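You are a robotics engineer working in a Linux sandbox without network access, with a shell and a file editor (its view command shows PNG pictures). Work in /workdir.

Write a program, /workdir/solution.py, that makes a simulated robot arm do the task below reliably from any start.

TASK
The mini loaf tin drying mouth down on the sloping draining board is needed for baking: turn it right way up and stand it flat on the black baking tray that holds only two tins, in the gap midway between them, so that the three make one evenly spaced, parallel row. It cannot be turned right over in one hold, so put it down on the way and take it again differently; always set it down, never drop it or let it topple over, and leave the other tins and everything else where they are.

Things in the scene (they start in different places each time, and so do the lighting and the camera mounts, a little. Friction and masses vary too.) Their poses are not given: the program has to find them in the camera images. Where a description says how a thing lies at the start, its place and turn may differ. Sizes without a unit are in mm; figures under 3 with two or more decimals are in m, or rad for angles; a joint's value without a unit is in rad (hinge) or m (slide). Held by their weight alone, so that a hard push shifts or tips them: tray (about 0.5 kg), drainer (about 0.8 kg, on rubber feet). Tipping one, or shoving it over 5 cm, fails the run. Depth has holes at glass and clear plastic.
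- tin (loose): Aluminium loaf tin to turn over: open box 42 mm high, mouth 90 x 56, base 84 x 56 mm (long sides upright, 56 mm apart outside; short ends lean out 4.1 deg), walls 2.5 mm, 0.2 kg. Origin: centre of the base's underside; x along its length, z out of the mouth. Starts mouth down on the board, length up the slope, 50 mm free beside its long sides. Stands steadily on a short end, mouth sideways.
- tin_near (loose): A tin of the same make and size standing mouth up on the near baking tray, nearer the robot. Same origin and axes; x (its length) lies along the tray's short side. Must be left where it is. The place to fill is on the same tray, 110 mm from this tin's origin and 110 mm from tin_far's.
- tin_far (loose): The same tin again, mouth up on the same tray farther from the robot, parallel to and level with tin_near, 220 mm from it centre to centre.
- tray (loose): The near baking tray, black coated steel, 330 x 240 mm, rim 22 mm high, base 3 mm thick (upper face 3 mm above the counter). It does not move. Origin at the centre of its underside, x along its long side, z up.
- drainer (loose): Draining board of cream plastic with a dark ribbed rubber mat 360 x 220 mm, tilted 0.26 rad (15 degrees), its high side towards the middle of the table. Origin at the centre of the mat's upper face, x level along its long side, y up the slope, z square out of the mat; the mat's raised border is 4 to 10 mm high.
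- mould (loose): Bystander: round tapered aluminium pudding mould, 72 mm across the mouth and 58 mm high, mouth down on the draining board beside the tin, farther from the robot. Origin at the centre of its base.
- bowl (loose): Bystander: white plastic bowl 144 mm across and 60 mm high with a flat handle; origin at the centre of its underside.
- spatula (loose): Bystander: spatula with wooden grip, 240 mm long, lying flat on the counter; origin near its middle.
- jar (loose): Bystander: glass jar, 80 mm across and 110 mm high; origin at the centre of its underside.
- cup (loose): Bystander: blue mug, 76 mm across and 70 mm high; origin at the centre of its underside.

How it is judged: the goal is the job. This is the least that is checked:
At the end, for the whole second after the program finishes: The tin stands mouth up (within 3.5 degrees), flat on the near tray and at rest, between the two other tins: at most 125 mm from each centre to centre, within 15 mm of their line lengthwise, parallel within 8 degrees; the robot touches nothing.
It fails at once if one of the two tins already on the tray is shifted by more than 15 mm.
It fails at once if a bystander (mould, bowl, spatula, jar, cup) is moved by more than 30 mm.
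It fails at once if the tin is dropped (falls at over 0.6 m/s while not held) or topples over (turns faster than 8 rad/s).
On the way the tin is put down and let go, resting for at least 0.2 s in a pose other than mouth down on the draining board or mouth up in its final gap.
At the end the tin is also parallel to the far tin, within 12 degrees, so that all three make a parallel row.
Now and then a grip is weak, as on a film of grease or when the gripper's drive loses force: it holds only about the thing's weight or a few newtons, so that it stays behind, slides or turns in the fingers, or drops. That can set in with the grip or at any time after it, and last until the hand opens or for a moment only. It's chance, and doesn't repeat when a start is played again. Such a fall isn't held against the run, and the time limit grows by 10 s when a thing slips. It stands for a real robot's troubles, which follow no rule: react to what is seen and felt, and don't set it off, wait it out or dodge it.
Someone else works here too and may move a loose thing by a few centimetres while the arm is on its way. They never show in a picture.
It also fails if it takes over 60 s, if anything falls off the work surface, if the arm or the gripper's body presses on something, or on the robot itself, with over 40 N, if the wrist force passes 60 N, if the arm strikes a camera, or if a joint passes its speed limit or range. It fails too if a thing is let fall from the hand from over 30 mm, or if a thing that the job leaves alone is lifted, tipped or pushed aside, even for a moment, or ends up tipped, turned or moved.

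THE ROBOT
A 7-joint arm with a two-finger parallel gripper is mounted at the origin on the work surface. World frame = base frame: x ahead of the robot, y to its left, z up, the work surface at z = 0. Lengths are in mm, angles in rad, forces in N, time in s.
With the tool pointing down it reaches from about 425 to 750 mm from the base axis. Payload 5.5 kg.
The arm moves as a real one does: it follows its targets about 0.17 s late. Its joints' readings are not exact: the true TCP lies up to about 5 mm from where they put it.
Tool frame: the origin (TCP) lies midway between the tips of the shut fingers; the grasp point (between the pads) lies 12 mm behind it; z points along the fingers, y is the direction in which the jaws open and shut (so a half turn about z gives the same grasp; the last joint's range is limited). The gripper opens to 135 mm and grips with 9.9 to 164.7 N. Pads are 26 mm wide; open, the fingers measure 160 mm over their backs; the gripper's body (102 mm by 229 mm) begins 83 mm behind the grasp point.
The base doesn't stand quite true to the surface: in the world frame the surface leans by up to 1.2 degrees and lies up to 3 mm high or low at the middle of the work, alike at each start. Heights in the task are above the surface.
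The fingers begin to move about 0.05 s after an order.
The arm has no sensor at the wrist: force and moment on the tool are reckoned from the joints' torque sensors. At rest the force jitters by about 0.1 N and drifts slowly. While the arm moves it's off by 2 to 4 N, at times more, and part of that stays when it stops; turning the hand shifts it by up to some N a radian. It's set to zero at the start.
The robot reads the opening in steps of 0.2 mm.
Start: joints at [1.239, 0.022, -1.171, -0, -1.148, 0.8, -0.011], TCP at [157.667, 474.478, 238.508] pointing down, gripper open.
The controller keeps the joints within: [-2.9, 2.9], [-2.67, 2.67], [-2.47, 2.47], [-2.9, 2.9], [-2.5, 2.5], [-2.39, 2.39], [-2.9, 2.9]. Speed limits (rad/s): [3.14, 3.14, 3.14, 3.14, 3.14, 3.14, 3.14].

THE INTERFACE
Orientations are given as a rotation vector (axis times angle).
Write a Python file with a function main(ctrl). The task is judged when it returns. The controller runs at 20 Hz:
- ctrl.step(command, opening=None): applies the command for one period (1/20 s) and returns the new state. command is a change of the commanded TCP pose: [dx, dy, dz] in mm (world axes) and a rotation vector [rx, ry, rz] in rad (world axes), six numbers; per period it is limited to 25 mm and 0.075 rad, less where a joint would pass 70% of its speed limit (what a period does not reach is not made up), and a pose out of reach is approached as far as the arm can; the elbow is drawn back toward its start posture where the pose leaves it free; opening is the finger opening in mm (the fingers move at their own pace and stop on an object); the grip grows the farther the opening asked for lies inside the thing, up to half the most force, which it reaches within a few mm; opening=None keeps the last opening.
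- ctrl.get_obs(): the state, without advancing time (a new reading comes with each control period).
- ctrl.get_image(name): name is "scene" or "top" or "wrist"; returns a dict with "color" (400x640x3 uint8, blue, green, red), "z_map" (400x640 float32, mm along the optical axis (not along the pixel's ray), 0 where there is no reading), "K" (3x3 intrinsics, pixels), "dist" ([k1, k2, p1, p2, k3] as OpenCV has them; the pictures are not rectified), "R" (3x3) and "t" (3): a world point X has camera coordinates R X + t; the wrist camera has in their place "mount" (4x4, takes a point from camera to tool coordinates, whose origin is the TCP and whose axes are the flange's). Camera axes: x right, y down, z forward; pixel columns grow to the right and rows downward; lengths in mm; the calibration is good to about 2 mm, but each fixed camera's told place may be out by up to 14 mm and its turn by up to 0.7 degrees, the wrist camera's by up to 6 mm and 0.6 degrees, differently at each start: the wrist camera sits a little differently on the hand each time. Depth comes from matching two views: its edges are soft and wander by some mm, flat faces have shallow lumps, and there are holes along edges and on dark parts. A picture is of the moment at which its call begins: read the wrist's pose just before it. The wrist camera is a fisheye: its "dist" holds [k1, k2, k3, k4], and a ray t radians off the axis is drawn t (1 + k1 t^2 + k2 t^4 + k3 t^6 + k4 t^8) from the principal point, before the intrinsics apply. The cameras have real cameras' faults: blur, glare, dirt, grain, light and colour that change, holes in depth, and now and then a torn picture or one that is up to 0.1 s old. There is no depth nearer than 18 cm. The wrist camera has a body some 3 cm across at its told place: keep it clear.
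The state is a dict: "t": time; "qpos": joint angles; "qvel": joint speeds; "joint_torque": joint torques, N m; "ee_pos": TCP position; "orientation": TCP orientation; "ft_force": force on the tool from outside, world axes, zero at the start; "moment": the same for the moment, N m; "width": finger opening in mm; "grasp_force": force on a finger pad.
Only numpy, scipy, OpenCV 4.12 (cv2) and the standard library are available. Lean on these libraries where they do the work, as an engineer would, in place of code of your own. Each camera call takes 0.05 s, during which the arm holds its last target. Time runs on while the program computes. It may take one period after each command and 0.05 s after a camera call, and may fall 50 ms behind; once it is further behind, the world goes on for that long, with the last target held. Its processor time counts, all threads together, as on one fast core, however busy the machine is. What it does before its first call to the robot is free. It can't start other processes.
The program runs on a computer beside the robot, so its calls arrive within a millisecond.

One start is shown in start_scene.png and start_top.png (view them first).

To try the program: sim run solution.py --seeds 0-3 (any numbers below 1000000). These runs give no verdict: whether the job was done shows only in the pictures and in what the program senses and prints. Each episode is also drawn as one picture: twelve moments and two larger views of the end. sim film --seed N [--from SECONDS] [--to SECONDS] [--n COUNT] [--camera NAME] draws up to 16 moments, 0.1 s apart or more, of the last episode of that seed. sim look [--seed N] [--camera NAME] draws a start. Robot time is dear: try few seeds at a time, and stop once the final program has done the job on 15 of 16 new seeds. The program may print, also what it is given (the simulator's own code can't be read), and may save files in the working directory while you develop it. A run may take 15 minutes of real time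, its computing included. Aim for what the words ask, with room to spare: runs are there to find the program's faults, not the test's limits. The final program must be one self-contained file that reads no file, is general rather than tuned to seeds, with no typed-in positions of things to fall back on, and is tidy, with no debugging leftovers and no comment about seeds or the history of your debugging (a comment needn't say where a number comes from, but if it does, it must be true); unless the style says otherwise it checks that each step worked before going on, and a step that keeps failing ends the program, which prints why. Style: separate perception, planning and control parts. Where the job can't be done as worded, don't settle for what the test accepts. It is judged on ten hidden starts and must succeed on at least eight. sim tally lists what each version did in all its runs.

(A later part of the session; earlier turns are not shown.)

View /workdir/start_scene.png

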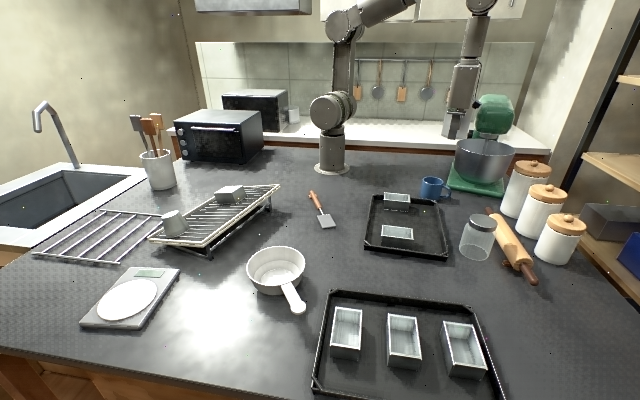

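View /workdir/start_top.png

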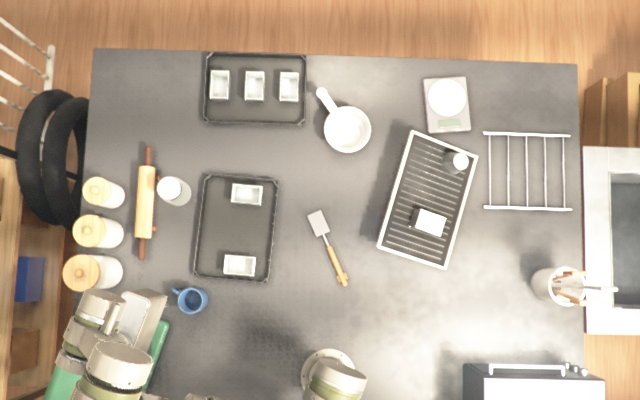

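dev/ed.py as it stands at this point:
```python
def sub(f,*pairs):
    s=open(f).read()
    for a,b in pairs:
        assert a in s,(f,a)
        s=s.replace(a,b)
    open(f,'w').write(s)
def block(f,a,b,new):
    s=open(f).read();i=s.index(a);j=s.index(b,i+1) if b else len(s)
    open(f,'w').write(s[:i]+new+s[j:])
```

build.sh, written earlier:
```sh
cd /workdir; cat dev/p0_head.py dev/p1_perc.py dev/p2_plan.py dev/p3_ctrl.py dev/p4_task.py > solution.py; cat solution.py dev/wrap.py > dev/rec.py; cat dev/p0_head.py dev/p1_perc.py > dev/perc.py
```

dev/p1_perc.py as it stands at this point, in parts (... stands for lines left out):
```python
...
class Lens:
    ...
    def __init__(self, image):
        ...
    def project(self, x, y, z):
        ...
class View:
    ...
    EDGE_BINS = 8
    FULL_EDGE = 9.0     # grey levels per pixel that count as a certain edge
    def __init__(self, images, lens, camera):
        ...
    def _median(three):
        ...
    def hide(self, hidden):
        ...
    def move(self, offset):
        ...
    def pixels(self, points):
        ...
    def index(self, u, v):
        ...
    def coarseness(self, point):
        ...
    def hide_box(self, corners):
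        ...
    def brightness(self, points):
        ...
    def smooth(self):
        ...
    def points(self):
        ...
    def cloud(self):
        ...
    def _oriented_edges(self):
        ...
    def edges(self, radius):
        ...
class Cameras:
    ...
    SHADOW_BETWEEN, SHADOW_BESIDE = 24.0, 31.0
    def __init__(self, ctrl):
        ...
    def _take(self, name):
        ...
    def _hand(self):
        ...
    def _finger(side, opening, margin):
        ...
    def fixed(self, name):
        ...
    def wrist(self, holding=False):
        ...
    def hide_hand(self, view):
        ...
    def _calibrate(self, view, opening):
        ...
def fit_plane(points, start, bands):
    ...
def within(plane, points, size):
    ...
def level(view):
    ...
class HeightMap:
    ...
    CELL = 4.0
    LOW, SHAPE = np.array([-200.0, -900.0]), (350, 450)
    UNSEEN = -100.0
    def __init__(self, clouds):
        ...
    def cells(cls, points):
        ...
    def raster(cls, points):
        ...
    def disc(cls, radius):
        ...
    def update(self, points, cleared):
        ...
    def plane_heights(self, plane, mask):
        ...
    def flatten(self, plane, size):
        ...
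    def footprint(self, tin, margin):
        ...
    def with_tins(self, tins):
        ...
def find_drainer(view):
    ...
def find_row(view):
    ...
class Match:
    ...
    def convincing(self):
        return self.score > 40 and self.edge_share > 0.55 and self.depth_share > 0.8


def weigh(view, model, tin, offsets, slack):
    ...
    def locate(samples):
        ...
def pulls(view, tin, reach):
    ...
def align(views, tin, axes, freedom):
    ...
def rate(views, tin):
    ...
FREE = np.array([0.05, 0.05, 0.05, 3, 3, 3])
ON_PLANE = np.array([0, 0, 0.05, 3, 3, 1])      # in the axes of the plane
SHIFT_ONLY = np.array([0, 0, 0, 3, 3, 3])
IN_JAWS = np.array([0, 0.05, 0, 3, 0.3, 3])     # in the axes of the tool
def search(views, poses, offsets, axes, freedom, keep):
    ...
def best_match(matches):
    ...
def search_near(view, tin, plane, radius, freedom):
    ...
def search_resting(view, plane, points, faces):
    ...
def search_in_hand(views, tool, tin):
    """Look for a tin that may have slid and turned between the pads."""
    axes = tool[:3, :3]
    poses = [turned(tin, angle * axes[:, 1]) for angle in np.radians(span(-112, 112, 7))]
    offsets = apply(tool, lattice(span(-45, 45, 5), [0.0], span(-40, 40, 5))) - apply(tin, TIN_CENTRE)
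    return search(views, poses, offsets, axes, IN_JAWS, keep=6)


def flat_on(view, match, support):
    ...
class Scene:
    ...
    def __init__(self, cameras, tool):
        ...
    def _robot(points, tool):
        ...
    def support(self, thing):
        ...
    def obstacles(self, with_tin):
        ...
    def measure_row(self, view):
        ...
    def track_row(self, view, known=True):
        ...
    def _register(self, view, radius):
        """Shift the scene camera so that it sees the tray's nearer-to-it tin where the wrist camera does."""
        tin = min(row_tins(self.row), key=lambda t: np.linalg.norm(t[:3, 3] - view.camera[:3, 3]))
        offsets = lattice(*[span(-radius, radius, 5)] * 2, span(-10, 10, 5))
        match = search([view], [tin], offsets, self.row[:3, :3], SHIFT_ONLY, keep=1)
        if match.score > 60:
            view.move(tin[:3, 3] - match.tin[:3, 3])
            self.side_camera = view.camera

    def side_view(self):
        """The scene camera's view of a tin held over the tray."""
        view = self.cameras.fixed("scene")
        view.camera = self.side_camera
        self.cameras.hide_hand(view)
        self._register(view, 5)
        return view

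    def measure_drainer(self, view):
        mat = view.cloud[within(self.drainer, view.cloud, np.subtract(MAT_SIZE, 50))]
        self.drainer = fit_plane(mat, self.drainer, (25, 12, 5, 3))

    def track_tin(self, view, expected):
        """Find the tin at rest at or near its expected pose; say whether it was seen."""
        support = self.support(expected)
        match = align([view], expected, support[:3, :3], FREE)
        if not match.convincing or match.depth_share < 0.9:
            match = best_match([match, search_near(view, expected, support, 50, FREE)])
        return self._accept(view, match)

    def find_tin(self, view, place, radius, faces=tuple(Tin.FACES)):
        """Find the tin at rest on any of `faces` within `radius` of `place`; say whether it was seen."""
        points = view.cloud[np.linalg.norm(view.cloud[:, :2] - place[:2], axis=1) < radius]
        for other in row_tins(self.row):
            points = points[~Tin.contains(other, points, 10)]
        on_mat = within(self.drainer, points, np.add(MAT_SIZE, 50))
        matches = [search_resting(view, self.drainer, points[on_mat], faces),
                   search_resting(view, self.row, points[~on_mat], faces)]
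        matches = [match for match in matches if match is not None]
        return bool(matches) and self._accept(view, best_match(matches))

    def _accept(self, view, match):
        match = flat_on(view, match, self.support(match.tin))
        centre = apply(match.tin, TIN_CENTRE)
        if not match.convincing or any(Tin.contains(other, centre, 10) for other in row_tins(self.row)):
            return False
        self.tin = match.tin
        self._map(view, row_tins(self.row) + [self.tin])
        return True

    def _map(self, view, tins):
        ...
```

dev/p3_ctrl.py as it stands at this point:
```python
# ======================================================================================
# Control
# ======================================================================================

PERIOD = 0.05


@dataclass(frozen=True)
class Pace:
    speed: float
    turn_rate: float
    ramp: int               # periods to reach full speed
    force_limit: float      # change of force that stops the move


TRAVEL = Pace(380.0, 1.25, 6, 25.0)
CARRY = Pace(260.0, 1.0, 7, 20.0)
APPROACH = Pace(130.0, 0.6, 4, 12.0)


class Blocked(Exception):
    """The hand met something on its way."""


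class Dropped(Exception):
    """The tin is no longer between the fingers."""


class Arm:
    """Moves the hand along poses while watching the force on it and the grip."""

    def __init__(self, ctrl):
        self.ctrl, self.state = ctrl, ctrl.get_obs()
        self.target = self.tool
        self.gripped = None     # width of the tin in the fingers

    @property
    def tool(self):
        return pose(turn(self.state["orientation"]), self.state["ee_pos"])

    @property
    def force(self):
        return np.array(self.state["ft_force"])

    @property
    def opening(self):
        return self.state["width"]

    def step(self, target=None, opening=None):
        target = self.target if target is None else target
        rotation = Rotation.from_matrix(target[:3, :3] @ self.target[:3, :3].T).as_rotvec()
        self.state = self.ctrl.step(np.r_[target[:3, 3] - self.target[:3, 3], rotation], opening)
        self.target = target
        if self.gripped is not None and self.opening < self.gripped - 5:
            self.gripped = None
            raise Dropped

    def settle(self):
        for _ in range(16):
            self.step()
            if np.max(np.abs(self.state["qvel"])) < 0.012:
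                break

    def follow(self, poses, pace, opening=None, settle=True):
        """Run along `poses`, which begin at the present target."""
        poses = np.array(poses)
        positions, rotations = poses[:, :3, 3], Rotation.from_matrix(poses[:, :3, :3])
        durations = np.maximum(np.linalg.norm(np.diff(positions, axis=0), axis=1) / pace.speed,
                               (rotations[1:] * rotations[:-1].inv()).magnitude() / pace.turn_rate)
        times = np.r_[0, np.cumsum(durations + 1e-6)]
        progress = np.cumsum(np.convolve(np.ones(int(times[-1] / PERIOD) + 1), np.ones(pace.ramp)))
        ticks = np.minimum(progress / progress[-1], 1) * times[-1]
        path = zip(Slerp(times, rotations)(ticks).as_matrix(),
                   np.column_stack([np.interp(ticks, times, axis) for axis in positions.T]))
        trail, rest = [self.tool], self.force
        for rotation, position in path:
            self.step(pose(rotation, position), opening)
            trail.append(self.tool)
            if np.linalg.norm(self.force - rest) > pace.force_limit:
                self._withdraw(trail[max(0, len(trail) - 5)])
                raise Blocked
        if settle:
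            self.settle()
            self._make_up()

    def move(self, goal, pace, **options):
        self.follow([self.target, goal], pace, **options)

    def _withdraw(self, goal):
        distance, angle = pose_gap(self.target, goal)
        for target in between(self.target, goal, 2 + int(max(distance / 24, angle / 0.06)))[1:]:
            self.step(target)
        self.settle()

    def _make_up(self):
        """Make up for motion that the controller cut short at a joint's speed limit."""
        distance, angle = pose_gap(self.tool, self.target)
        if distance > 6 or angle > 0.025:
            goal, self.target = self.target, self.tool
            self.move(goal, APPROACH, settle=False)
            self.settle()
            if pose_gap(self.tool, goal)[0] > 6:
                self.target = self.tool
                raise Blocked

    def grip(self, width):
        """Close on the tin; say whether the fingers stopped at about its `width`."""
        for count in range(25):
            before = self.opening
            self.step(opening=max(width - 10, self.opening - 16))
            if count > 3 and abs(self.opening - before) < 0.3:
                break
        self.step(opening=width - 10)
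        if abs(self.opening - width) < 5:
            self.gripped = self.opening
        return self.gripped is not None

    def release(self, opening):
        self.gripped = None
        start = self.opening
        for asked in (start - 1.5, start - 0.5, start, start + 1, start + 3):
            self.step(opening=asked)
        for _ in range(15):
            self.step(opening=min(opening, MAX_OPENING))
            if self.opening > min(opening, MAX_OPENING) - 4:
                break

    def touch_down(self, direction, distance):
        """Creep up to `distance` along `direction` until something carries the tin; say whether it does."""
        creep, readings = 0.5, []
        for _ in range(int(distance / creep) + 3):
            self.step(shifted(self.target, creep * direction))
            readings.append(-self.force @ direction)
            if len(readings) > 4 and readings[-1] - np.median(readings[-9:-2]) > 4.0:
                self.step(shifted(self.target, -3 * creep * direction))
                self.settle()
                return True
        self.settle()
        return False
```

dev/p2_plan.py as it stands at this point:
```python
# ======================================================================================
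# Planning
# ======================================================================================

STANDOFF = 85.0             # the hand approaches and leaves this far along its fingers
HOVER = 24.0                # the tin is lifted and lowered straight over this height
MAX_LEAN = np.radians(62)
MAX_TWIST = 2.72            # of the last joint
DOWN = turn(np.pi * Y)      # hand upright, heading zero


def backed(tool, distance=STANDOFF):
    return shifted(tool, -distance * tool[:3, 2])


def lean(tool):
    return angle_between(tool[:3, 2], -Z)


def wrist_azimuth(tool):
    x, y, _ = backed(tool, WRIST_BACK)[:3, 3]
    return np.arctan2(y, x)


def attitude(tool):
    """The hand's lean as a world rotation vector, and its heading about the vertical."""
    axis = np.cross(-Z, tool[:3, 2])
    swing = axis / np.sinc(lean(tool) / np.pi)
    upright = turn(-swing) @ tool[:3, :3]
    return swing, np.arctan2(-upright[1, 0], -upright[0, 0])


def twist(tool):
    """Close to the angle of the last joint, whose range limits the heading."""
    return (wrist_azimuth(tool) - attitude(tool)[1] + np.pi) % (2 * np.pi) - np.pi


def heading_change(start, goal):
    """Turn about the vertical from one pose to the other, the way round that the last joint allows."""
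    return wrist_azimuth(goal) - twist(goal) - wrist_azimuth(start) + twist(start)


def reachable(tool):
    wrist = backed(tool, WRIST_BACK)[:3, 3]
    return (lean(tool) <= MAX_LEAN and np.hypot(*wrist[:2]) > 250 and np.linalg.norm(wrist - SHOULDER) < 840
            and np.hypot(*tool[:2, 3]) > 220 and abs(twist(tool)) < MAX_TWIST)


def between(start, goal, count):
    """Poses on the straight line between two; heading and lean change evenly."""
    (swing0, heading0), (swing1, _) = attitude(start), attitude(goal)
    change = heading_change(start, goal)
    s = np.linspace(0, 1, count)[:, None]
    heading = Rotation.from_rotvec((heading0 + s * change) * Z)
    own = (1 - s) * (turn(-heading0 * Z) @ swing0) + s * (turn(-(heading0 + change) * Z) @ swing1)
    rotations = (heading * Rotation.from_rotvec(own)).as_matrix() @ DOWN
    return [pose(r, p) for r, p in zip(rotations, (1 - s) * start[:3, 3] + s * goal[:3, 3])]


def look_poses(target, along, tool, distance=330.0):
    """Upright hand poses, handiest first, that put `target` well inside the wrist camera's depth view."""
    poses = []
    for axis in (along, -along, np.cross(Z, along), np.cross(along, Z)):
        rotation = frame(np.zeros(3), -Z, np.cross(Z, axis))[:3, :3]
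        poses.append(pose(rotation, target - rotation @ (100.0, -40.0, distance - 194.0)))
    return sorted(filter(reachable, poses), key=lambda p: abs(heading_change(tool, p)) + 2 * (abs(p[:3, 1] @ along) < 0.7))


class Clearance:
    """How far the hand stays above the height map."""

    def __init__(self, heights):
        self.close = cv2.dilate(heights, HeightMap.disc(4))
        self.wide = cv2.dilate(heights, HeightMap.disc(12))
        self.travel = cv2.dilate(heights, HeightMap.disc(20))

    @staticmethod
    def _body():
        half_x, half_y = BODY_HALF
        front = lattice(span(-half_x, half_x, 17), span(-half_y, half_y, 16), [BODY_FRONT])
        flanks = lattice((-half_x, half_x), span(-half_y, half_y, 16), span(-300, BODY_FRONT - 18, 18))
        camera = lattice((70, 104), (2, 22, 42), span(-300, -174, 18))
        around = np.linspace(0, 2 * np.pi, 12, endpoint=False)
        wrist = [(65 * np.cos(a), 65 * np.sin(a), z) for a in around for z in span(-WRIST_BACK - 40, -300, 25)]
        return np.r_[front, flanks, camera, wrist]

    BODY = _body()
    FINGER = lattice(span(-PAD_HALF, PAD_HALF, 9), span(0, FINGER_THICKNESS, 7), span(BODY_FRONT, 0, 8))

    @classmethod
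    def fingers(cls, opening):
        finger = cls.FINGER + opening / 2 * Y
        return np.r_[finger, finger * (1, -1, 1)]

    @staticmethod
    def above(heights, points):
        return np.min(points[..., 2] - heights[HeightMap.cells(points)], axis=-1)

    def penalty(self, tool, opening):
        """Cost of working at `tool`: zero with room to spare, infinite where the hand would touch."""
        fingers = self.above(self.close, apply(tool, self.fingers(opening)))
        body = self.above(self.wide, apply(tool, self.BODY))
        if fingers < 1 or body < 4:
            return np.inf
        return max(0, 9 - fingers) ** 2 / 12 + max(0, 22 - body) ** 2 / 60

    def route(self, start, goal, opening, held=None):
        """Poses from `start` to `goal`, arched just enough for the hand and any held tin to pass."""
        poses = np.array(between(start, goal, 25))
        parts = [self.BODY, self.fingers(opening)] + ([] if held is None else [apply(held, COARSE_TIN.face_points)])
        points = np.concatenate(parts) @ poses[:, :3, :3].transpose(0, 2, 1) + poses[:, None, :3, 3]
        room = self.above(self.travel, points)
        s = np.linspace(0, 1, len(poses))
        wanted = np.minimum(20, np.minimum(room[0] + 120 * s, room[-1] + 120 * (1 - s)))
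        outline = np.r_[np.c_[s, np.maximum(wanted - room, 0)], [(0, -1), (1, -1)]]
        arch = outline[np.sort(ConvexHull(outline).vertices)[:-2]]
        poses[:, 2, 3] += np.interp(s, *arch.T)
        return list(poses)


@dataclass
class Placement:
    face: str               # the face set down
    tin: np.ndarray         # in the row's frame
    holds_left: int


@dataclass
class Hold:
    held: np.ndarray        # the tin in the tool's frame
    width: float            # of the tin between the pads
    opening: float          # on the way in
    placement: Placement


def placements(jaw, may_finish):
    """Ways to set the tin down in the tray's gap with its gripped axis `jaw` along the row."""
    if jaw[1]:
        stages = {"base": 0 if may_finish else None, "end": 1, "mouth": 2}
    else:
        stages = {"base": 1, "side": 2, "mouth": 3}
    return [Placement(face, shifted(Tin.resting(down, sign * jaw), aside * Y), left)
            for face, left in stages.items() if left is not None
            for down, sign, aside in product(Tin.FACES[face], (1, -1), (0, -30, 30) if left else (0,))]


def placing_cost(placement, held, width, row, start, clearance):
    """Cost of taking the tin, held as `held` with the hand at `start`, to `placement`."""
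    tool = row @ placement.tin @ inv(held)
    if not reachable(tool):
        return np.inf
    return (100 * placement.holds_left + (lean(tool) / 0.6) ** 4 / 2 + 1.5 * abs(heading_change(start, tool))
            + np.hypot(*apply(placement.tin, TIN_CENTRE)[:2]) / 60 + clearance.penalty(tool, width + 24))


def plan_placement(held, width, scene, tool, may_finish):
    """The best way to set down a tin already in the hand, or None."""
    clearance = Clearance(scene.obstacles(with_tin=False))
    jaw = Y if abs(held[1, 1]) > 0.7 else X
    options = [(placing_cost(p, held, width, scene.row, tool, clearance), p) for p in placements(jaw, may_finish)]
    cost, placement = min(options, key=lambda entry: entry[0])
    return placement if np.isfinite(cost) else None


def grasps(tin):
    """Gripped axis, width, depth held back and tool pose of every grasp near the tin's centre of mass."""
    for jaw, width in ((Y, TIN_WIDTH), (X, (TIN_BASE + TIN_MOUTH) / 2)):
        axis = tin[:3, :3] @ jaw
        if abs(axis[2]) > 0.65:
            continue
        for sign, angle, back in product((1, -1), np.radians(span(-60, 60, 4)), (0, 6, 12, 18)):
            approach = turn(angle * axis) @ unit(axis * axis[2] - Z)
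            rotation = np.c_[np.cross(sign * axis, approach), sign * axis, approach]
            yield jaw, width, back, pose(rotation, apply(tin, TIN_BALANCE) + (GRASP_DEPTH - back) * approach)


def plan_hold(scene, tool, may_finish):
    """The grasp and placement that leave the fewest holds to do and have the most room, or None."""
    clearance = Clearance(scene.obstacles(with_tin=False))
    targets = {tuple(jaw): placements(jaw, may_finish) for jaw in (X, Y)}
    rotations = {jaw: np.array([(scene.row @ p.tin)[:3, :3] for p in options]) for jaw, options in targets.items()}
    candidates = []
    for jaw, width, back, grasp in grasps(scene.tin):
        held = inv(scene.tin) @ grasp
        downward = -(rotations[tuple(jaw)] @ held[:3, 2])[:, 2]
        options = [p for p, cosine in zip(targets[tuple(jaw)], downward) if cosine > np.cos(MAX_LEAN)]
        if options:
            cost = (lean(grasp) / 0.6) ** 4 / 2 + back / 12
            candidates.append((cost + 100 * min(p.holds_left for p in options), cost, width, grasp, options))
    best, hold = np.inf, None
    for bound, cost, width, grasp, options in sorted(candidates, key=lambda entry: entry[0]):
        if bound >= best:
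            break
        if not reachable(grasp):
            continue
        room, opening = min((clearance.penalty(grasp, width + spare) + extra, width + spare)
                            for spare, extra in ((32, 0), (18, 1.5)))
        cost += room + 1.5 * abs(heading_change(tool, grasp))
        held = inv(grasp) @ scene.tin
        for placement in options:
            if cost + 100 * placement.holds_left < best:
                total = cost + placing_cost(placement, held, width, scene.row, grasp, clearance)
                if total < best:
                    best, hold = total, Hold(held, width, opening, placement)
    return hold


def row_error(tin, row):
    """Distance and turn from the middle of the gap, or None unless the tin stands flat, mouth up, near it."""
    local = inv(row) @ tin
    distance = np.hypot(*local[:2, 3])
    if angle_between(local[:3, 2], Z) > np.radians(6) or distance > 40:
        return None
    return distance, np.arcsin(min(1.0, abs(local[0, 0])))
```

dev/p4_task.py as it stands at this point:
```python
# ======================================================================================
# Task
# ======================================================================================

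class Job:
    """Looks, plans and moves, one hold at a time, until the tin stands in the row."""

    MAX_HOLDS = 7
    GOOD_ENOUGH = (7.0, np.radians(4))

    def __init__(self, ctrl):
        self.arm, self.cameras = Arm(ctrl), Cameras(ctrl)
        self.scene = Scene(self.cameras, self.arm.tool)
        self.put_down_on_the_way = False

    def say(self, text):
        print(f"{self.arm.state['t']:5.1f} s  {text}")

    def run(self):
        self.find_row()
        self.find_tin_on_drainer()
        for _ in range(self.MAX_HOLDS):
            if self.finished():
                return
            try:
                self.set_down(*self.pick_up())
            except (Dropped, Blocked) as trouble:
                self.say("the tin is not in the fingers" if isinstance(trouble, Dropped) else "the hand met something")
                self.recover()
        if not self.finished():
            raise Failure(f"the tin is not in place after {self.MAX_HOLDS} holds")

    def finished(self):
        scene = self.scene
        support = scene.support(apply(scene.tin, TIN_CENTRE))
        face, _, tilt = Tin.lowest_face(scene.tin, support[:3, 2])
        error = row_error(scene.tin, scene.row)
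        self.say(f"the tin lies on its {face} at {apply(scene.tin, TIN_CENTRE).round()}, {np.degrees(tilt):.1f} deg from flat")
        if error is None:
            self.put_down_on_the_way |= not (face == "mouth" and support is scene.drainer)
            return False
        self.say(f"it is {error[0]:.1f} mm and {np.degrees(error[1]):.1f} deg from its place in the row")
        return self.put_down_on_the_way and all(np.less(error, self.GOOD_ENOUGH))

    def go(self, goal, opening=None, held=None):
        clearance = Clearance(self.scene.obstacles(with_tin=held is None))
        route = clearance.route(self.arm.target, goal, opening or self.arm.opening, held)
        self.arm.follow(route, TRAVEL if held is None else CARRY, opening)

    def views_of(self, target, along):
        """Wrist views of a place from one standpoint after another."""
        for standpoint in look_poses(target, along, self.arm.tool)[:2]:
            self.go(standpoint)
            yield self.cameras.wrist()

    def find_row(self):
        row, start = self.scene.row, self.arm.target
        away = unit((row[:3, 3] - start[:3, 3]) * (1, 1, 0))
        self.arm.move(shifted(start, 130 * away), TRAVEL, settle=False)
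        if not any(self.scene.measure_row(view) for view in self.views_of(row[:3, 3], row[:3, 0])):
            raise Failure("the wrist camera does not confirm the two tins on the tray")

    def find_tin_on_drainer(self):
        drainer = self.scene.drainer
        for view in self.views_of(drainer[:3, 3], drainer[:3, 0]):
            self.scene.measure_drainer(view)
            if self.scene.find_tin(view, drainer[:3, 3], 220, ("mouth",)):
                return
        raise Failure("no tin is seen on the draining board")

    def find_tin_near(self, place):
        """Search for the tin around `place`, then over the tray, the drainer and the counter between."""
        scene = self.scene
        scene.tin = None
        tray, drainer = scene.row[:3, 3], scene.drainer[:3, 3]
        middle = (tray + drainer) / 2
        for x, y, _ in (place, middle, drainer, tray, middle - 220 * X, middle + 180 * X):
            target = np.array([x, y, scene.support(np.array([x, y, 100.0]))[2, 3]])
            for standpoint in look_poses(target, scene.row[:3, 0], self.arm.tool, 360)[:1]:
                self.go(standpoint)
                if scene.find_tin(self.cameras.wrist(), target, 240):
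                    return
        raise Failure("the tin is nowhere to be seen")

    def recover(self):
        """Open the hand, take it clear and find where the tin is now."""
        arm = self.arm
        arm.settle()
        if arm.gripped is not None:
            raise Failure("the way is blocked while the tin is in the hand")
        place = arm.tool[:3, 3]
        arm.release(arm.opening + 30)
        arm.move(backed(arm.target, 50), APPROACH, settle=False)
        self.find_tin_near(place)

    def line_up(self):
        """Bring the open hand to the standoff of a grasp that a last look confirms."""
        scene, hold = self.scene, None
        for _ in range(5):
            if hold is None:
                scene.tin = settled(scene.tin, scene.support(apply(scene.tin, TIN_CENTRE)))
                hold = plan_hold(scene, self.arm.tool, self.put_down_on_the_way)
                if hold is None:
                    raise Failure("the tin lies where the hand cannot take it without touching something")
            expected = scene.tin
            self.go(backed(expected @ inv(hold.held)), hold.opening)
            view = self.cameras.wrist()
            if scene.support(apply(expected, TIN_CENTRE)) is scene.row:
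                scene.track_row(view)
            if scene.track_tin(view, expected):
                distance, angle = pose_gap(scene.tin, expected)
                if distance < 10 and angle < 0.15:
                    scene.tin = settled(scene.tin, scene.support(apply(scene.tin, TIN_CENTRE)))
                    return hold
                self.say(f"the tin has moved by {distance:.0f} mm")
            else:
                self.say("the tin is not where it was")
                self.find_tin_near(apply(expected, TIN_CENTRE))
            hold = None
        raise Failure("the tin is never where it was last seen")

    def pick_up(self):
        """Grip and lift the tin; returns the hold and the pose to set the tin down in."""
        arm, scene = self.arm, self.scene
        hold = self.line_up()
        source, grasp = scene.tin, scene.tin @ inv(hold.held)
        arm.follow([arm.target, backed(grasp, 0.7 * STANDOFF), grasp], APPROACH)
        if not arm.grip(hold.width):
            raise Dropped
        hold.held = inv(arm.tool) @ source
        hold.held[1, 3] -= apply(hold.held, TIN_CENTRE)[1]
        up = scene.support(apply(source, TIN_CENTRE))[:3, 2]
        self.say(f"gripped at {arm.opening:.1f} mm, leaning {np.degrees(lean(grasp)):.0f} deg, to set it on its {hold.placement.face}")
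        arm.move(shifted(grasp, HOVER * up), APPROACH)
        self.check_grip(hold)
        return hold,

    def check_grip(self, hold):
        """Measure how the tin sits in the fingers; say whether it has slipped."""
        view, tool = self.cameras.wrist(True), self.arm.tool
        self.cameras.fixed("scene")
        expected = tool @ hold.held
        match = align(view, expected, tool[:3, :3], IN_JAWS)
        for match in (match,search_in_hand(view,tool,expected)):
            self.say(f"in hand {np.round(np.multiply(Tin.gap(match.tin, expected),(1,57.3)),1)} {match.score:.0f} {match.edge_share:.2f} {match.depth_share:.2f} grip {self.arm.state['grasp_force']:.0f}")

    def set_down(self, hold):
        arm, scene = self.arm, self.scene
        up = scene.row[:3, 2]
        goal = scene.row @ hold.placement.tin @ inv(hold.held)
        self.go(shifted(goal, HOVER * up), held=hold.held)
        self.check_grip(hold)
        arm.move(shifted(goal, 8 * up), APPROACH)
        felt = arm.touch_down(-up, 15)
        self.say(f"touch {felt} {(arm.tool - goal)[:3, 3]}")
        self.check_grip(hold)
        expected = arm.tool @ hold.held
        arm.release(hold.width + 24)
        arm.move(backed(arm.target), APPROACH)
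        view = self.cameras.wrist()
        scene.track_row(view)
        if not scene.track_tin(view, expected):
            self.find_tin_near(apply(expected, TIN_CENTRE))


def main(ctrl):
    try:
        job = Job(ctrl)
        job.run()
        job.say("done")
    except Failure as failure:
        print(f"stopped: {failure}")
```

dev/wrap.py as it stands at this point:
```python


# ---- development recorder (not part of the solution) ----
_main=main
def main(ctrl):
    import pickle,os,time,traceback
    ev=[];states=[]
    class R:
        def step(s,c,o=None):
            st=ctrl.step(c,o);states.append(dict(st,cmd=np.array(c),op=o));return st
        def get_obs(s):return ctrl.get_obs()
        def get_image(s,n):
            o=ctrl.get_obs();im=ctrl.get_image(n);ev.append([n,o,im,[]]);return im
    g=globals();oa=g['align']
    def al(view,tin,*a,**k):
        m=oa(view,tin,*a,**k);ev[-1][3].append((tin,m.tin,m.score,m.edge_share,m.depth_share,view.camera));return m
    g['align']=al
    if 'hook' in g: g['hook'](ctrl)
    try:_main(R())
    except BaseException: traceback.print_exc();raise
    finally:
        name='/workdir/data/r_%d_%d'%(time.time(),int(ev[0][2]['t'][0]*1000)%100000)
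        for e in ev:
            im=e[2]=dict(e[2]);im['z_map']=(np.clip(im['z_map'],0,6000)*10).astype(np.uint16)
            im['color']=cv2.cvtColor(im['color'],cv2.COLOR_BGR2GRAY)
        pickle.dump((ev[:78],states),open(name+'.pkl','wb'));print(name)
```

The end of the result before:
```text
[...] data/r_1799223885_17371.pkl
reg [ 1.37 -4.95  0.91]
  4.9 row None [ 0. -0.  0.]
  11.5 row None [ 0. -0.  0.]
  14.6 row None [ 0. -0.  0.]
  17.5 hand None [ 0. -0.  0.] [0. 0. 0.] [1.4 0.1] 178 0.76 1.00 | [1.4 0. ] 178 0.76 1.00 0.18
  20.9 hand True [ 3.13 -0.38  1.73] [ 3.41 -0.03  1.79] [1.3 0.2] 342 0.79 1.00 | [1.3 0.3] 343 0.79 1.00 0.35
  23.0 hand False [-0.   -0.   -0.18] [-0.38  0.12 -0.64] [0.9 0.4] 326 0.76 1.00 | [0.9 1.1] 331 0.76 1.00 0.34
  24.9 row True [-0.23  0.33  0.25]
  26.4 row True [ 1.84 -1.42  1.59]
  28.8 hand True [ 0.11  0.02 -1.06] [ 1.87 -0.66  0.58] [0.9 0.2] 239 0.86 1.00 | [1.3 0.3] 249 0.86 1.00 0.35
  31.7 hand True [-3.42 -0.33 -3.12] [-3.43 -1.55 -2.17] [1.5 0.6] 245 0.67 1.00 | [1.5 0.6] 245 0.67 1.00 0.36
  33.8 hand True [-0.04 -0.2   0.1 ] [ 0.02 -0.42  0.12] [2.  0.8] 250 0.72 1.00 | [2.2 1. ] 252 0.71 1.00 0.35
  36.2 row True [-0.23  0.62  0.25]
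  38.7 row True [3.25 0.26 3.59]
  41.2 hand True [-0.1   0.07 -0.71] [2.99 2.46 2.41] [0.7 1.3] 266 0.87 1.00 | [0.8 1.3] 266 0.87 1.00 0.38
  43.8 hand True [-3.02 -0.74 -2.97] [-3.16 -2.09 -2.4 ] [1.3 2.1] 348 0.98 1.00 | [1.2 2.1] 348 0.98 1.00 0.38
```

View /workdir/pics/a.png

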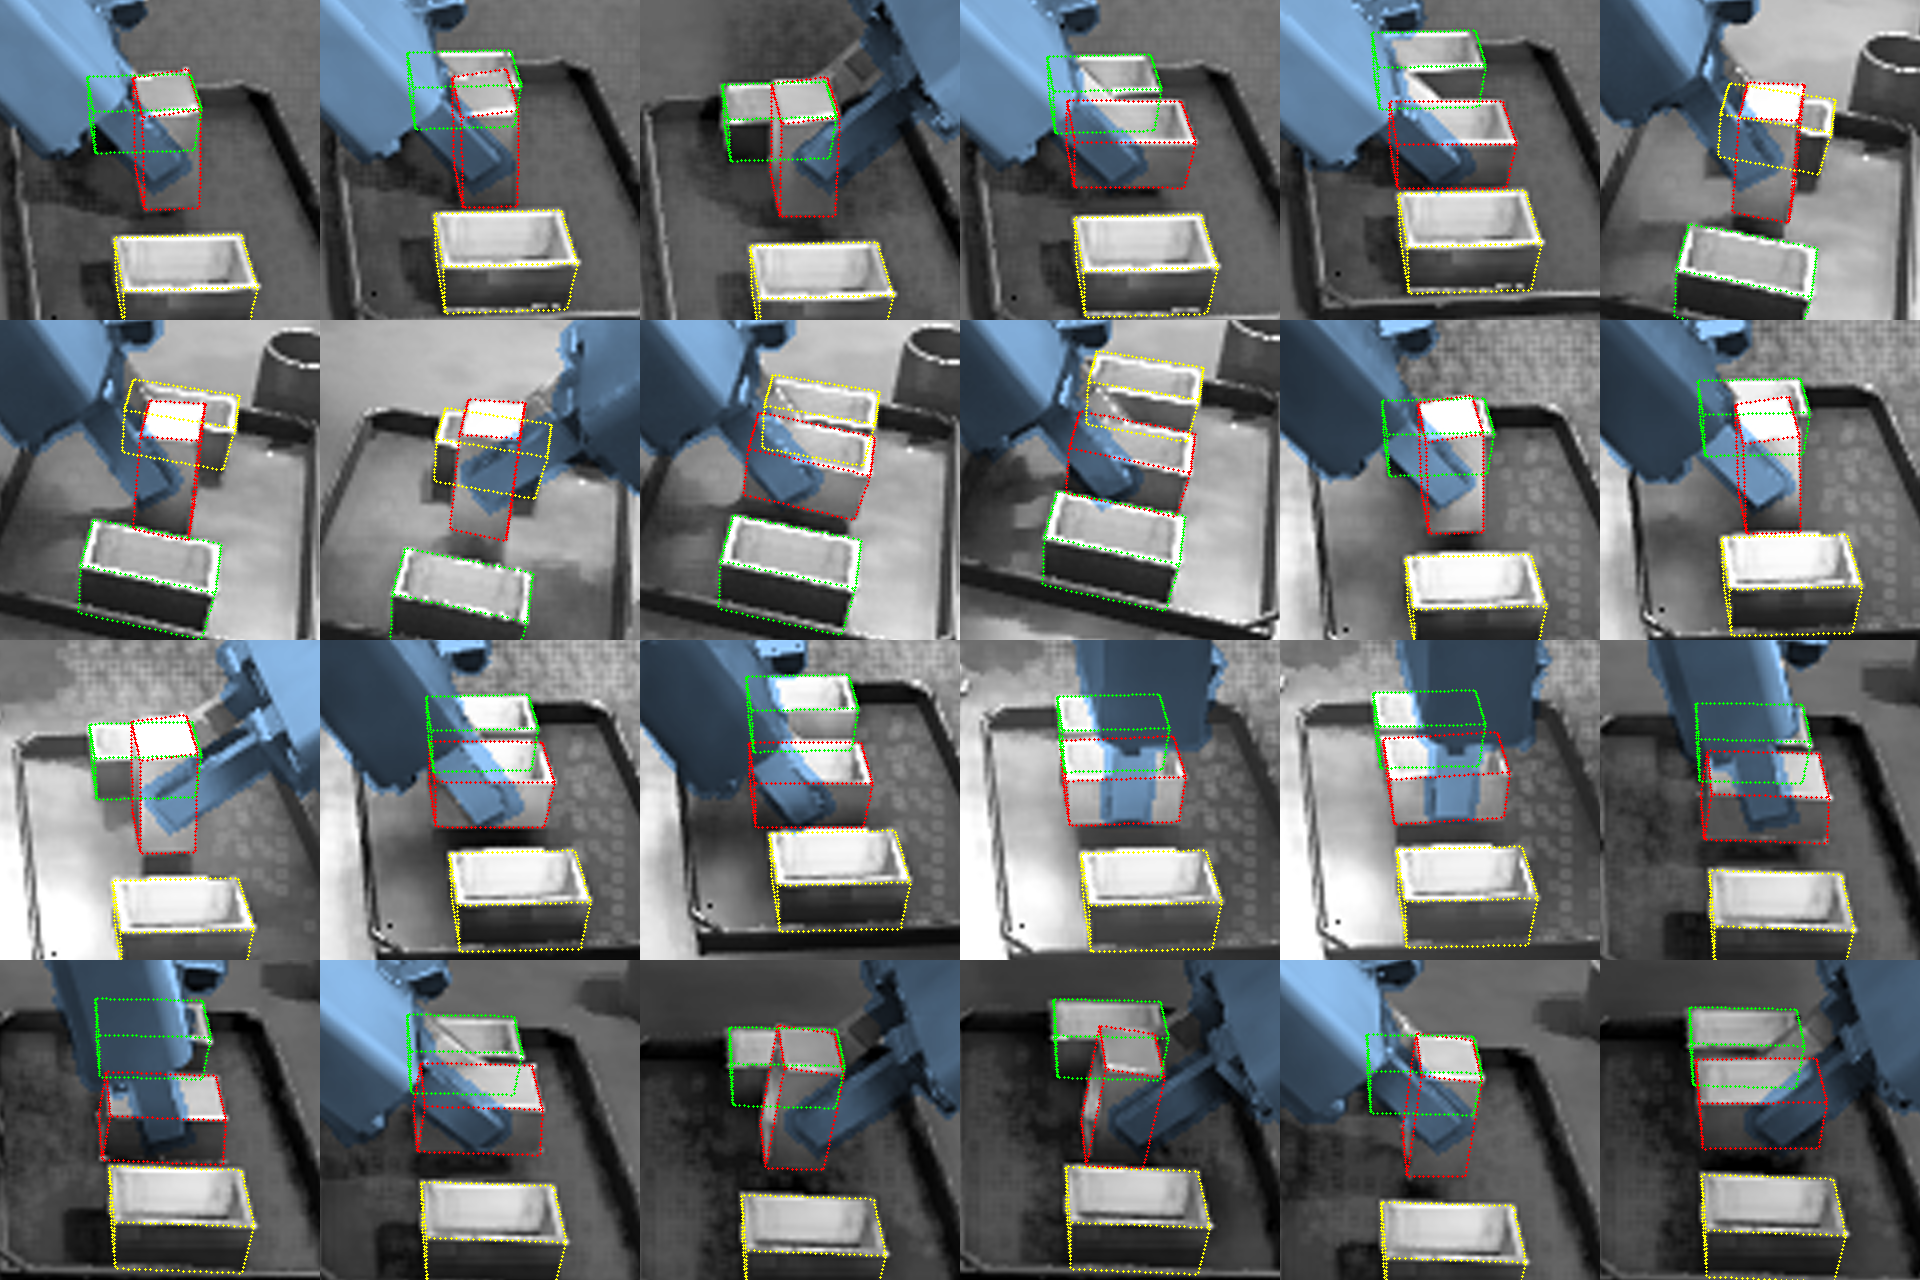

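```bash
cd /workdir; python3 - <<'E'
import sys;sys.path.insert(0,'dev')
from ed import *
P='dev/p1_perc.py'
sub(P,("self.score > 40 and self.edge_share > 0.55 and self.depth_share > 0.8","self.score > 60 and self.edge_share > 0.45 and self.depth_share > 0.82"),
("np.radians(span(-112, 112, 7))","np.radians(np.arange(0, 360, 7.5))"),
("the tray's nearer-to-it tin where the wrist camera does","the tray's tin closest to it where the wrist camera does"))
block(P,'    def find_tin(self','    def _accept','''    def find_tin_on_mat(self, view):
        """Find the tin lying mouth down on the drainer; say whether it was seen."""
        mat = view.cloud[within(self.drainer, view.cloud, np.subtract(MAT_SIZE, 50))]
        self.drainer = fit_plane(mat, self.drainer, (25, 12, 5, 3))
        match = search_resting(view, self.drainer, view.cloud[within(self.drainer, view.cloud, MAT_SIZE)], ["mouth"])
        return match is not None and self._accept(view, match)

    def find_lost_tin(self, view, place):
        """Find the tin, lying in any way, among what is new around `place`; say whether it was seen."""
        points = view.cloud[np.linalg.norm(view.cloud[:, :2] - place[:2], axis=1) < 260]
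        known = cv2.dilate(self.obstacles(with_tin=False), HeightMap.disc(12))
        points = points[points[:, 2] > known[HeightMap.cells(points)] + 18]
        on_mat = within(self.drainer, points, np.add(MAT_SIZE, 50))
        matches = [search_resting(view, self.drainer, points[on_mat], Tin.FACES),
                   search_resting(view, self.row, points, Tin.FACES)]
        matches = [match for match in matches if match is not None and match.score > 110]
        return bool(matches) and self._accept(view, best_match(matches))

    def over_gap(self, tin):
        return within(self.row, apply(tin, TIN_CENTRE), GAP_SIZE)

    def held_tin(self, tool, expected):
        """The pose of the tin in the fingers if it has slipped from `expected`, else None."""
        views = [self.cameras.wrist(holding=True)]
        if self.over_gap(expected):
            self.track_row(views[0])
            views.append(self.side_view())
        match = align(views, expected, tool[:3, :3], IN_JAWS)
        # The wrist camera alone sees too little of the tin to overrule a pose that still fits.
        if len(views) > 1 or not match.convincing:
            rival = search_in_hand(views, tool, expected)
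            if rival.score > match.score + 25:
                match = rival
        distance, angle = Tin.gap(match.tin, expected)
        return match.tin if distance > 6 or angle > np.radians(6) else None

''')
block(P,'    def measure_drainer','    def track_tin','')
C='dev/p3_ctrl.py'
sub(C,('''        durations = np.maximum(np.linalg.norm(np.diff(positions, axis=0), axis=1) / pace.speed,
                               (rotations[1:] * rotations[:-1].inv()).magnitude() / pace.turn_rate)
''','''        durations = np.max([np.linalg.norm(np.diff(positions, axis=0), axis=1) / pace.speed,
                            (rotations[1:] * rotations[:-1].inv()).magnitude() / pace.turn_rate,
                            abs(np.diff([wrist_azimuth(p) for p in poses])) / BASE_RATE,
                            abs(np.diff([twist(p) for p in poses])) / TWIST_RATE], axis=0)
'''),
('PERIOD = 0.05\n','PERIOD = 0.05\nBASE_RATE, TWIST_RATE = 1.15, 1.6    # keep the first and last joints below the controller\'s cut-off\n'),
('goal)[0] > 6','goal)[0] > 15'),('distance > 6 or angle > 0.025','distance > 8 or angle > 0.03'),
('''    def touch_down(self, direction, distance):''','''    def touch_down(self, direction, distance, creep=0.5):'''),
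('''        creep, readings = 0.5, []
        for _ in range(int(distance / creep) + 3):''','''        readings = []
        for _ in range(int(distance / creep)):'''),
('''            if np.max(np.abs(self.state["qvel"])) < 0.012:''','''            if np.max(np.abs(self.state["qvel"])) < 0.02:'''),
('''        for _ in range(16):
            self.step()
''','''        self.step()
        for _ in range(15):
            self.step()
'''))
sub('dev/p2_plan.py',('def row_error','''def height_over(plane, tin):
    """Height of the tin's lowest corner over `plane`."""
    return apply(inv(plane) @ tin, Tin.corners())[:, 2].min()


def descent_limit(scene, tool, tin, opening):
    """How far the hand may sink: a little past where the tin would lie flat, but without touching itself."""
    _, normal, _ = Tin.lowest_face(tin, scene.row[:3, 2])
    flat_height = np.max((Tin.corners() - TIN_CENTRE) @ normal)
    clearance = Clearance(scene.obstacles(with_tin=False))
    return min(apply(inv(scene.row) @ tin, TIN_CENTRE)[2] - flat_height + 7,
               clearance.above(clearance.close, apply(tool, clearance.fingers(opening))) - 1,
               clearance.above(clearance.close, apply(tool, clearance.BODY)) - 4)


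def row_error'''),('but without touching itself','but not so far that it touches'),
('HOVER = 24.0  ','HOVER = 26.0  '),
('''def placements(jaw''','''def placements(jaw'''),('width + 24))','width + RELEASE_ROOM))'),
('MAX_LEAN =','RELEASE_ROOM = 24.0         # the fingers open this much wider than the tin to let go\nMAX_LEAN ='),
('''    placement: Placement

''','''    placement: Placement
    slips: int = 0

'''))
E
cat > dev/p4_task.py <<'E'
# ======================================================================================
# Task
# ======================================================================================

class Job:
    """Looks, plans and moves, one hold at a time, until the tin stands in the row."""

    MAX_HOLDS = 7
    IN_ROW = (7.0, np.radians(4))       # distance and turn from its place at which the tin is left
    LAST_ADJUSTMENT = 48.0              # later than this, one more hold might not end in time
    SAFE_TILT = np.radians(7)           # from which the tin settles gently when let go
    FIRM_GRIP = 30.0

    def __init__(self, ctrl):
        self.arm, self.cameras = Arm(ctrl), Cameras(ctrl)
        self.scene = Scene(self.cameras, self.arm.tool)
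        self.hold = None
        self.put_down_on_the_way = False

    def say(self, text):
        print(f"{self.arm.state['t']:5.1f} s  {text}")

    def run(self):
        self.find_row()
        self.find_tin_on_drainer()
        holds = 0
        while not self.finished():
            holds += 1
            if holds > self.MAX_HOLDS:
                raise Failure(f"the tin is not in place after {self.MAX_HOLDS} holds")
            try:
                self.line_up()
                if self.pick_up():
                    self.set_down()
                self.let_go()
            except (Dropped, Blocked) as trouble:
                self.say(trouble)
                self.recover()

    def finished(self):
        scene = self.scene
        support = scene.support(scene.tin)
        face, _, tilt = Tin.lowest_face(scene.tin, support[:3, 2])
        x, y, _ = apply(scene.tin, TIN_CENTRE)
        self.say(f"the tin lies on its {face} at ({x:.0f}, {y:.0f}), {np.degrees(tilt):.0f} deg from flat")
        error = row_error(scene.tin, scene.row)
        if error is None:
            self.put_down_on_the_way |= not (face == "mouth" and support is scene.drainer)
            return False
        self.say(f"it is {error[0]:.1f} mm and {np.degrees(error[1]):.1f} deg from its place in the row")
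        if all(np.less(error, self.IN_ROW)):
            return self.put_down_on_the_way
        if self.arm.state["t"] > self.LAST_ADJUSTMENT and all(np.less(error, np.multiply(2, self.IN_ROW))):
            raise Failure("no time is left to set it any straighter")
        return False

    # ---- looking ----

    def go(self, goal, opening=None, held=None):
        clearance = Clearance(self.scene.obstacles(with_tin=held is None))
        route = clearance.route(self.arm.target, goal, opening or self.arm.opening, held)
        self.arm.follow(route, TRAVEL if held is None else CARRY, opening)

    def views_of(self, target, along, count):
        """Wrist views of a place from one standpoint after another."""
        for standpoint in look_poses(target, along, self.arm.tool)[:count]:
            self.go(standpoint)
            yield self.cameras.wrist()

    def find_row(self):
        row, start = self.scene.row, self.arm.target
        away = unit((row[:3, 3] - start[:3, 3]) * (1, 1, 0))
        self.arm.move(shifted(start, 130 * away), TRAVEL, settle=False)
        if not any(self.scene.measure_row(view) for view in self.views_of(row[:3, 3], row[:3, 0], 3)):
            raise Failure("the wrist camera does not confirm the two tins on the tray")

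    def find_tin_on_drainer(self):
        drainer = self.scene.drainer
        if not any(self.scene.find_tin_on_mat(view) for view in self.views_of(drainer[:3, 3], drainer[:3, 0], 3)):
            raise Failure("no tin is seen on the draining board")

    def find_tin_near(self, place):
        """Search for the tin around `place`, then over the drainer, the tray and the counter between."""
        scene = self.scene
        scene.tin = None
        tray, drainer = scene.row[:3, 3], scene.drainer[:3, 3]
        middle = (tray + drainer) / 2
        for x, y, _ in (place, middle, drainer, tray, middle - 200 * X, middle + 180 * X):
            target = np.array([x, y, scene.support(pose(position=(x, y, 150)))[2, 3] + 20])
            if any(scene.find_lost_tin(view, target) for view in self.views_of(target, tray * (1, 1, 0), 1)):
                return
        raise Failure("the tin is nowhere to be seen")

    def look_at_tin(self, expected):
        """Find the tin at rest, where it is expected if it is still there."""
        view = self.cameras.wrist()
        if self.scene.over_gap(expected):
            self.scene.track_row(view)
        if not self.scene.track_tin(view, expected):
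            self.say("the tin is not where it should be")
            self.find_tin_near(apply(expected, TIN_CENTRE))

    @property
    def carried(self):
        return self.arm.tool @ self.hold.held

    def slipped(self):
        """Look at the tin in the fingers, and take note if it has slipped."""
        tool = self.arm.tool
        tin = self.scene.held_tin(tool, self.carried)
        if tin is not None:
            distance, angle = Tin.gap(tin, self.carried)
            self.say(f"the tin has slipped by {distance:.0f} mm and {np.degrees(angle):.0f} deg")
            self.hold.held = inv(tool) @ tin
            self.hold.slips += 1
        return tin is not None

    # ---- one hold ----

    def line_up(self):
        """Plan a hold and bring the open hand before the tin, until a last look finds it unmoved."""
        for _ in range(5):
            expected = self.scene.tin
            self.hold = plan_hold(self.scene, self.arm.tool, self.put_down_on_the_way)
            if self.hold is None:
                raise Failure("the tin lies where the hand cannot take it without touching something")
            self.go(backed(expected @ inv(self.hold.held)), self.hold.opening)
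            standpoint = self.arm.target
            self.look_at_tin(expected)
            distance, angle = pose_gap(self.scene.tin, expected)
            if self.arm.target is standpoint and distance < 12 and angle < 0.15:
                return
            self.say(f"the tin is {Tin.gap(self.scene.tin, expected)[0]:.0f} mm from where it was")
        raise Failure("the tin is never where it was last seen")

    def pick_up(self):
        """Grip and lift the tin; say whether it is carried, for a slipping tin is put straight back."""
        arm, hold, source = self.arm, self.hold, self.scene.tin
        grasp, up = source @ inv(hold.held), self.scene.support(source)[:3, 2]
        arm.follow([arm.target, backed(grasp, 0.7 * STANDOFF), grasp], APPROACH)
        arm.grip(hold.width)
        hold.held = inv(arm.tool) @ source
        hold.held[1, 3] -= apply(hold.held, TIN_CENTRE)[1]
        self.say(f"gripped at {arm.opening:.1f} mm, to be set on its {hold.placement.face}")
        lifted = shifted(grasp, HOVER * up)
        arm.move(lifted, APPROACH)
        slipping = self.slipped() or arm.state["grasp_force"] < self.FIRM_GRIP
        if not slipping or self.scene.over_gap(source):
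            return True
        self.say("the grip is weak: putting the tin back")
        felt = arm.touch_down(-up, HOVER + 1, creep=0.7)
        self.slipped()
        if felt and Tin.gap(self.carried, source)[1] > self.SAFE_TILT:
            self.say("the grip holds again, with the tin askew: carrying on")
            arm.move(lifted, APPROACH)
            return True
        return False

    def set_down(self):
        """Carry the tin to the gap and lower it until it lies flat on the tray."""
        arm, hold = self.arm, self.hold
        for _ in range(5):
            if hold.slips:
                hold.placement = plan_placement(hold.held, hold.width, self.scene, arm.tool, self.put_down_on_the_way)
                if hold.placement is None:
                    raise Failure("the tin cannot be set down the way it now sits in the fingers")
            try:
                self.go(self.placing_pose(HOVER), held=hold.held)
                if not self.slipped():
                    arm.move(self.placing_pose(7), APPROACH)
                elif hold.slips == 1:
                    continue
                # A tin that slips a second time will not follow the hand, so it goes down as it hangs.
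                if self.lower():
                    return
            except Blocked as trouble:
                self.say(trouble)
            arm.move(shifted(arm.target, HOVER * Z), APPROACH)
            self.slipped()
        raise Failure("the tin will not come to lie flat on the tray")

    def placing_pose(self, height):
        return self.scene.row @ shifted(self.hold.placement.tin, height * Z) @ inv(self.hold.held)

    def lower(self):
        """Sink until the tray carries the tin; say whether it then lies flat enough to be let go."""
        arm, scene = self.arm, self.scene
        up = scene.row[:3, 2]
        for _ in range(3):
            limit = descent_limit(scene, arm.target, arm.target @ self.hold.held, arm.opening)
            free = min(height_over(scene.row, arm.target @ self.hold.held), limit) - 7
            if free > 3:
                arm.move(shifted(arm.target, -free * up), APPROACH)
                limit -= free
            felt = arm.touch_down(-up, limit)
            self.slipped()
            tilt = Tin.lowest_face(self.carried, up)[2]
            if tilt < self.SAFE_TILT and (felt or height_over(scene.row, self.carried) < 2):
                self.say("the tin is down" + (", felt" if felt else ", seen"))
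                return True
            if felt or limit < 2:
                break
        return False

    def let_go(self):
        expected = self.carried
        self.arm.release(self.hold.width + RELEASE_ROOM)
        self.arm.move(backed(self.arm.target), APPROACH)
        self.look_at_tin(expected)

    def recover(self):
        """Open the hand, take it clear and find where the tin is now."""
        arm = self.arm
        if arm.gripped is not None:
            raise Failure("the way is blocked while the tin is in the hand")
        arm.settle()
        place = arm.tool[:3, 3]
        arm.release(max(arm.opening, self.hold.width + RELEASE_ROOM))
        arm.move(backed(arm.target), APPROACH, settle=False)
        self.find_tin_near(place)


def main(ctrl):
    try:
        job = Job(ctrl)
        job.run()
        job.say("done")
    except (Failure, Blocked) as failure:
        print(f"stopped: {failure}")
E
python3 - <<'E'
import sys;sys.path.insert(0,'dev')
from ed import *
C='dev/p3_ctrl.py'
sub(C,('''            self.gripped = None
            raise Dropped''','''            self.gripped = None
            raise Dropped("the tin has left the fingers")'''),
('''- 5)])
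                raise Blocked''','''- 5)])
                raise Blocked("the hand met something on its way")'''),
('''                self.target = self.tool
                raise Blocked''','''                self.target = self.tool
                raise Blocked("the hand does not reach its goal")'''),
('''"""Close on the tin; say whether the fingers stopped at about its `width`."""''','''"""Close on the tin and check that the fingers stop at about its `width`."""'''),
('''        if abs(self.opening - width) < 5:
            self.gripped = self.opening
        return self.gripped is not None''','''        if abs(self.opening - width) > 5:
            raise Dropped(f"the fingers stopped at {self.opening:.0f} mm, which is not the tin's width")
        self.gripped = self.opening'''),
('"""The tin is no longer between the fingers."""','"""The tin is not between the fingers."""'))
sub('dev/p4_task.py',('self.views_of(target, tray * (1, 1, 0), 1)','self.views_of(target, scene.row[:3, 0], 1)'))
sub('dev/wrap.py',('view.camera))','view[0].camera))'),('ev[-1][3].append','[e for e in ev if e[0]=="wrist"][-1][3].append'),("pickle.dump((ev[:78],states),open(name+'.pkl','wb'));print(name)","pickle.dump((ev[:78],states),open(name+'.pkl','wb'));print(name)\n        if len(ev)>78:pickle.dump((ev[78:156],[]),open(name+'.more','wb'))"))
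sub('dev/show.py',("    for e in ev:\n","    import os;m=f.replace('.pkl','')+'.more'\n    if os.path.exists(m):ev+=pickle.load(open(m,'rb'))[0]\n    for e in ev:\n"))
E
sh dev/build.sh; mkdir -p old; mv data/r_* old/; sim run dev/rec.py --seeds 5-8
```

```text
seed 5: ran (37.48 s, 1.68 s of it while the program computed)
  peaks (forces smoothed over 0.04 s; joint_speed as a share of its limit): {'wrist_N': 7.17, 'joint_speed': 0.69}
  printed:
      4.7 s  the tin lies on its mouth at (408, -204), 0 deg from flat
      8.1 s  gripped at 55.7 mm, to be set on its end
      8.8 s  the tin has slipped by 9 mm and 1 deg
      8.8 s  the grip is weak: putting the tin back
     12.6 s  the tin lies on its mouth at (406, -207), 0 deg from flat
     15.0 s  gripped at 55.7 mm, to be set on its end
     20.3 s  the tin is down, felt
     22.4 s  the tin lies on its end at (543, 184), 0 deg from flat
     27.9 s  gripped at 56.4 mm, to be set on its base
     33.9 s  the tin is down, seen
     36.0 s  the tin lies on its base at (537, 178), 0 deg from flat
     36.0 s  it is 6.2 mm and 0.1 deg from its place in the row
     36.0 s  done
    /workdir/data/r_1799224348_35222
seed 6: ran (28.49 s, 1.74 s of it while the program computed)
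  peaks (forces smoothed over 0.04 s; joint_speed as a share of its limit): {'wrist_N': 8.93, 'joint_speed': 0.43}
  printed:
      4.4 s  the tin lies on its mouth at (460, -172), 0 deg from flat
      7.7 s  gripped at 55.7 mm, to be set on its end
     13.1 s  the tin is down, felt
     15.2 s  the tin lies on its end at (475, 289), 0 deg from flat
     19.4 s  gripped at 55.7 mm, to be set on its base
     25.0 s  the tin is down, felt
     27.0 s  the tin lies on its base at (475, 286), 0 deg from flat
     27.0 s  it is 0.4 mm and 0.5 deg from its place in the row
     27.0 s  done
    /workdir/data/r_1799224318_6042
seed 7: ran (28.79 s, 1.39 s of it while the program computed)
  peaks (forces smoothed over 0.04 s; joint_speed as a share of its limit): {'wrist_N': 10.34, 'joint_speed': 0.42}
  printed:
      4.6 s  the tin lies on its mouth at (541, -219), 0 deg from flat
      7.9 s  gripped at 55.7 mm, to be set on its end
     13.5 s  the tin is down, felt
     15.5 s  the tin lies on its end at (541, 284), 0 deg from flat
     19.7 s  gripped at 55.7 mm, to be set on its base
     25.3 s  the tin is down, felt
     27.3 s  the tin lies on its base at (544, 282), 0 deg from flat
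     27.3 s  it is 2.3 mm and 0.4 deg from its place in the row
     27.3 s  done
    /workdir/data/r_1799224319_28615
seed 8: ran (35.85 s, 1.6 s of it while the program computed)
  peaks (forces smoothed over 0.04 s; joint_speed as a share of its limit): {'wrist_N': 15.43, 'joint_speed': 0.43}
  printed:
      4.5 s  the tin lies on its mouth at (416, -238), 0 deg from flat
      7.8 s  gripped at 55.7 mm, to be set on its end
      8.4 s  the tin has slipped by 24 mm and 0 deg
      8.4 s  the grip is weak: putting the tin back
     10.7 s  the tin has slipped by 29 mm and 2 deg
     12.4 s  the tin lies on its mouth at (413, -243), 0 deg from flat
     15.0 s  gripped at 55.7 mm, to be set on its end
     20.6 s  the tin is down, felt
     22.6 s  the tin lies on its end at (510, 196), 0 deg from flat
     26.9 s  gripped at 55.7 mm, to be set on its base
     32.4 s  the tin is down, felt
     34.4 s  the tin lies on its base at (509, 194), 0 deg from flat
     34.4 s  it is 1.2 mm and 0.5 deg from its place in the row
     34.4 s  done
    /workdir/data/r_1799224385_97629
seed 5 drawn, picture: /workdir/pics/film_16_5.png
seed 6 drawn, picture: /workdir/pics/film_16_6.png
seed 7 drawn, picture: /workdir/pics/film_16_7.png
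seed 8 drawn, picture: /workdir/pics/film_16_8.png
4 run
```

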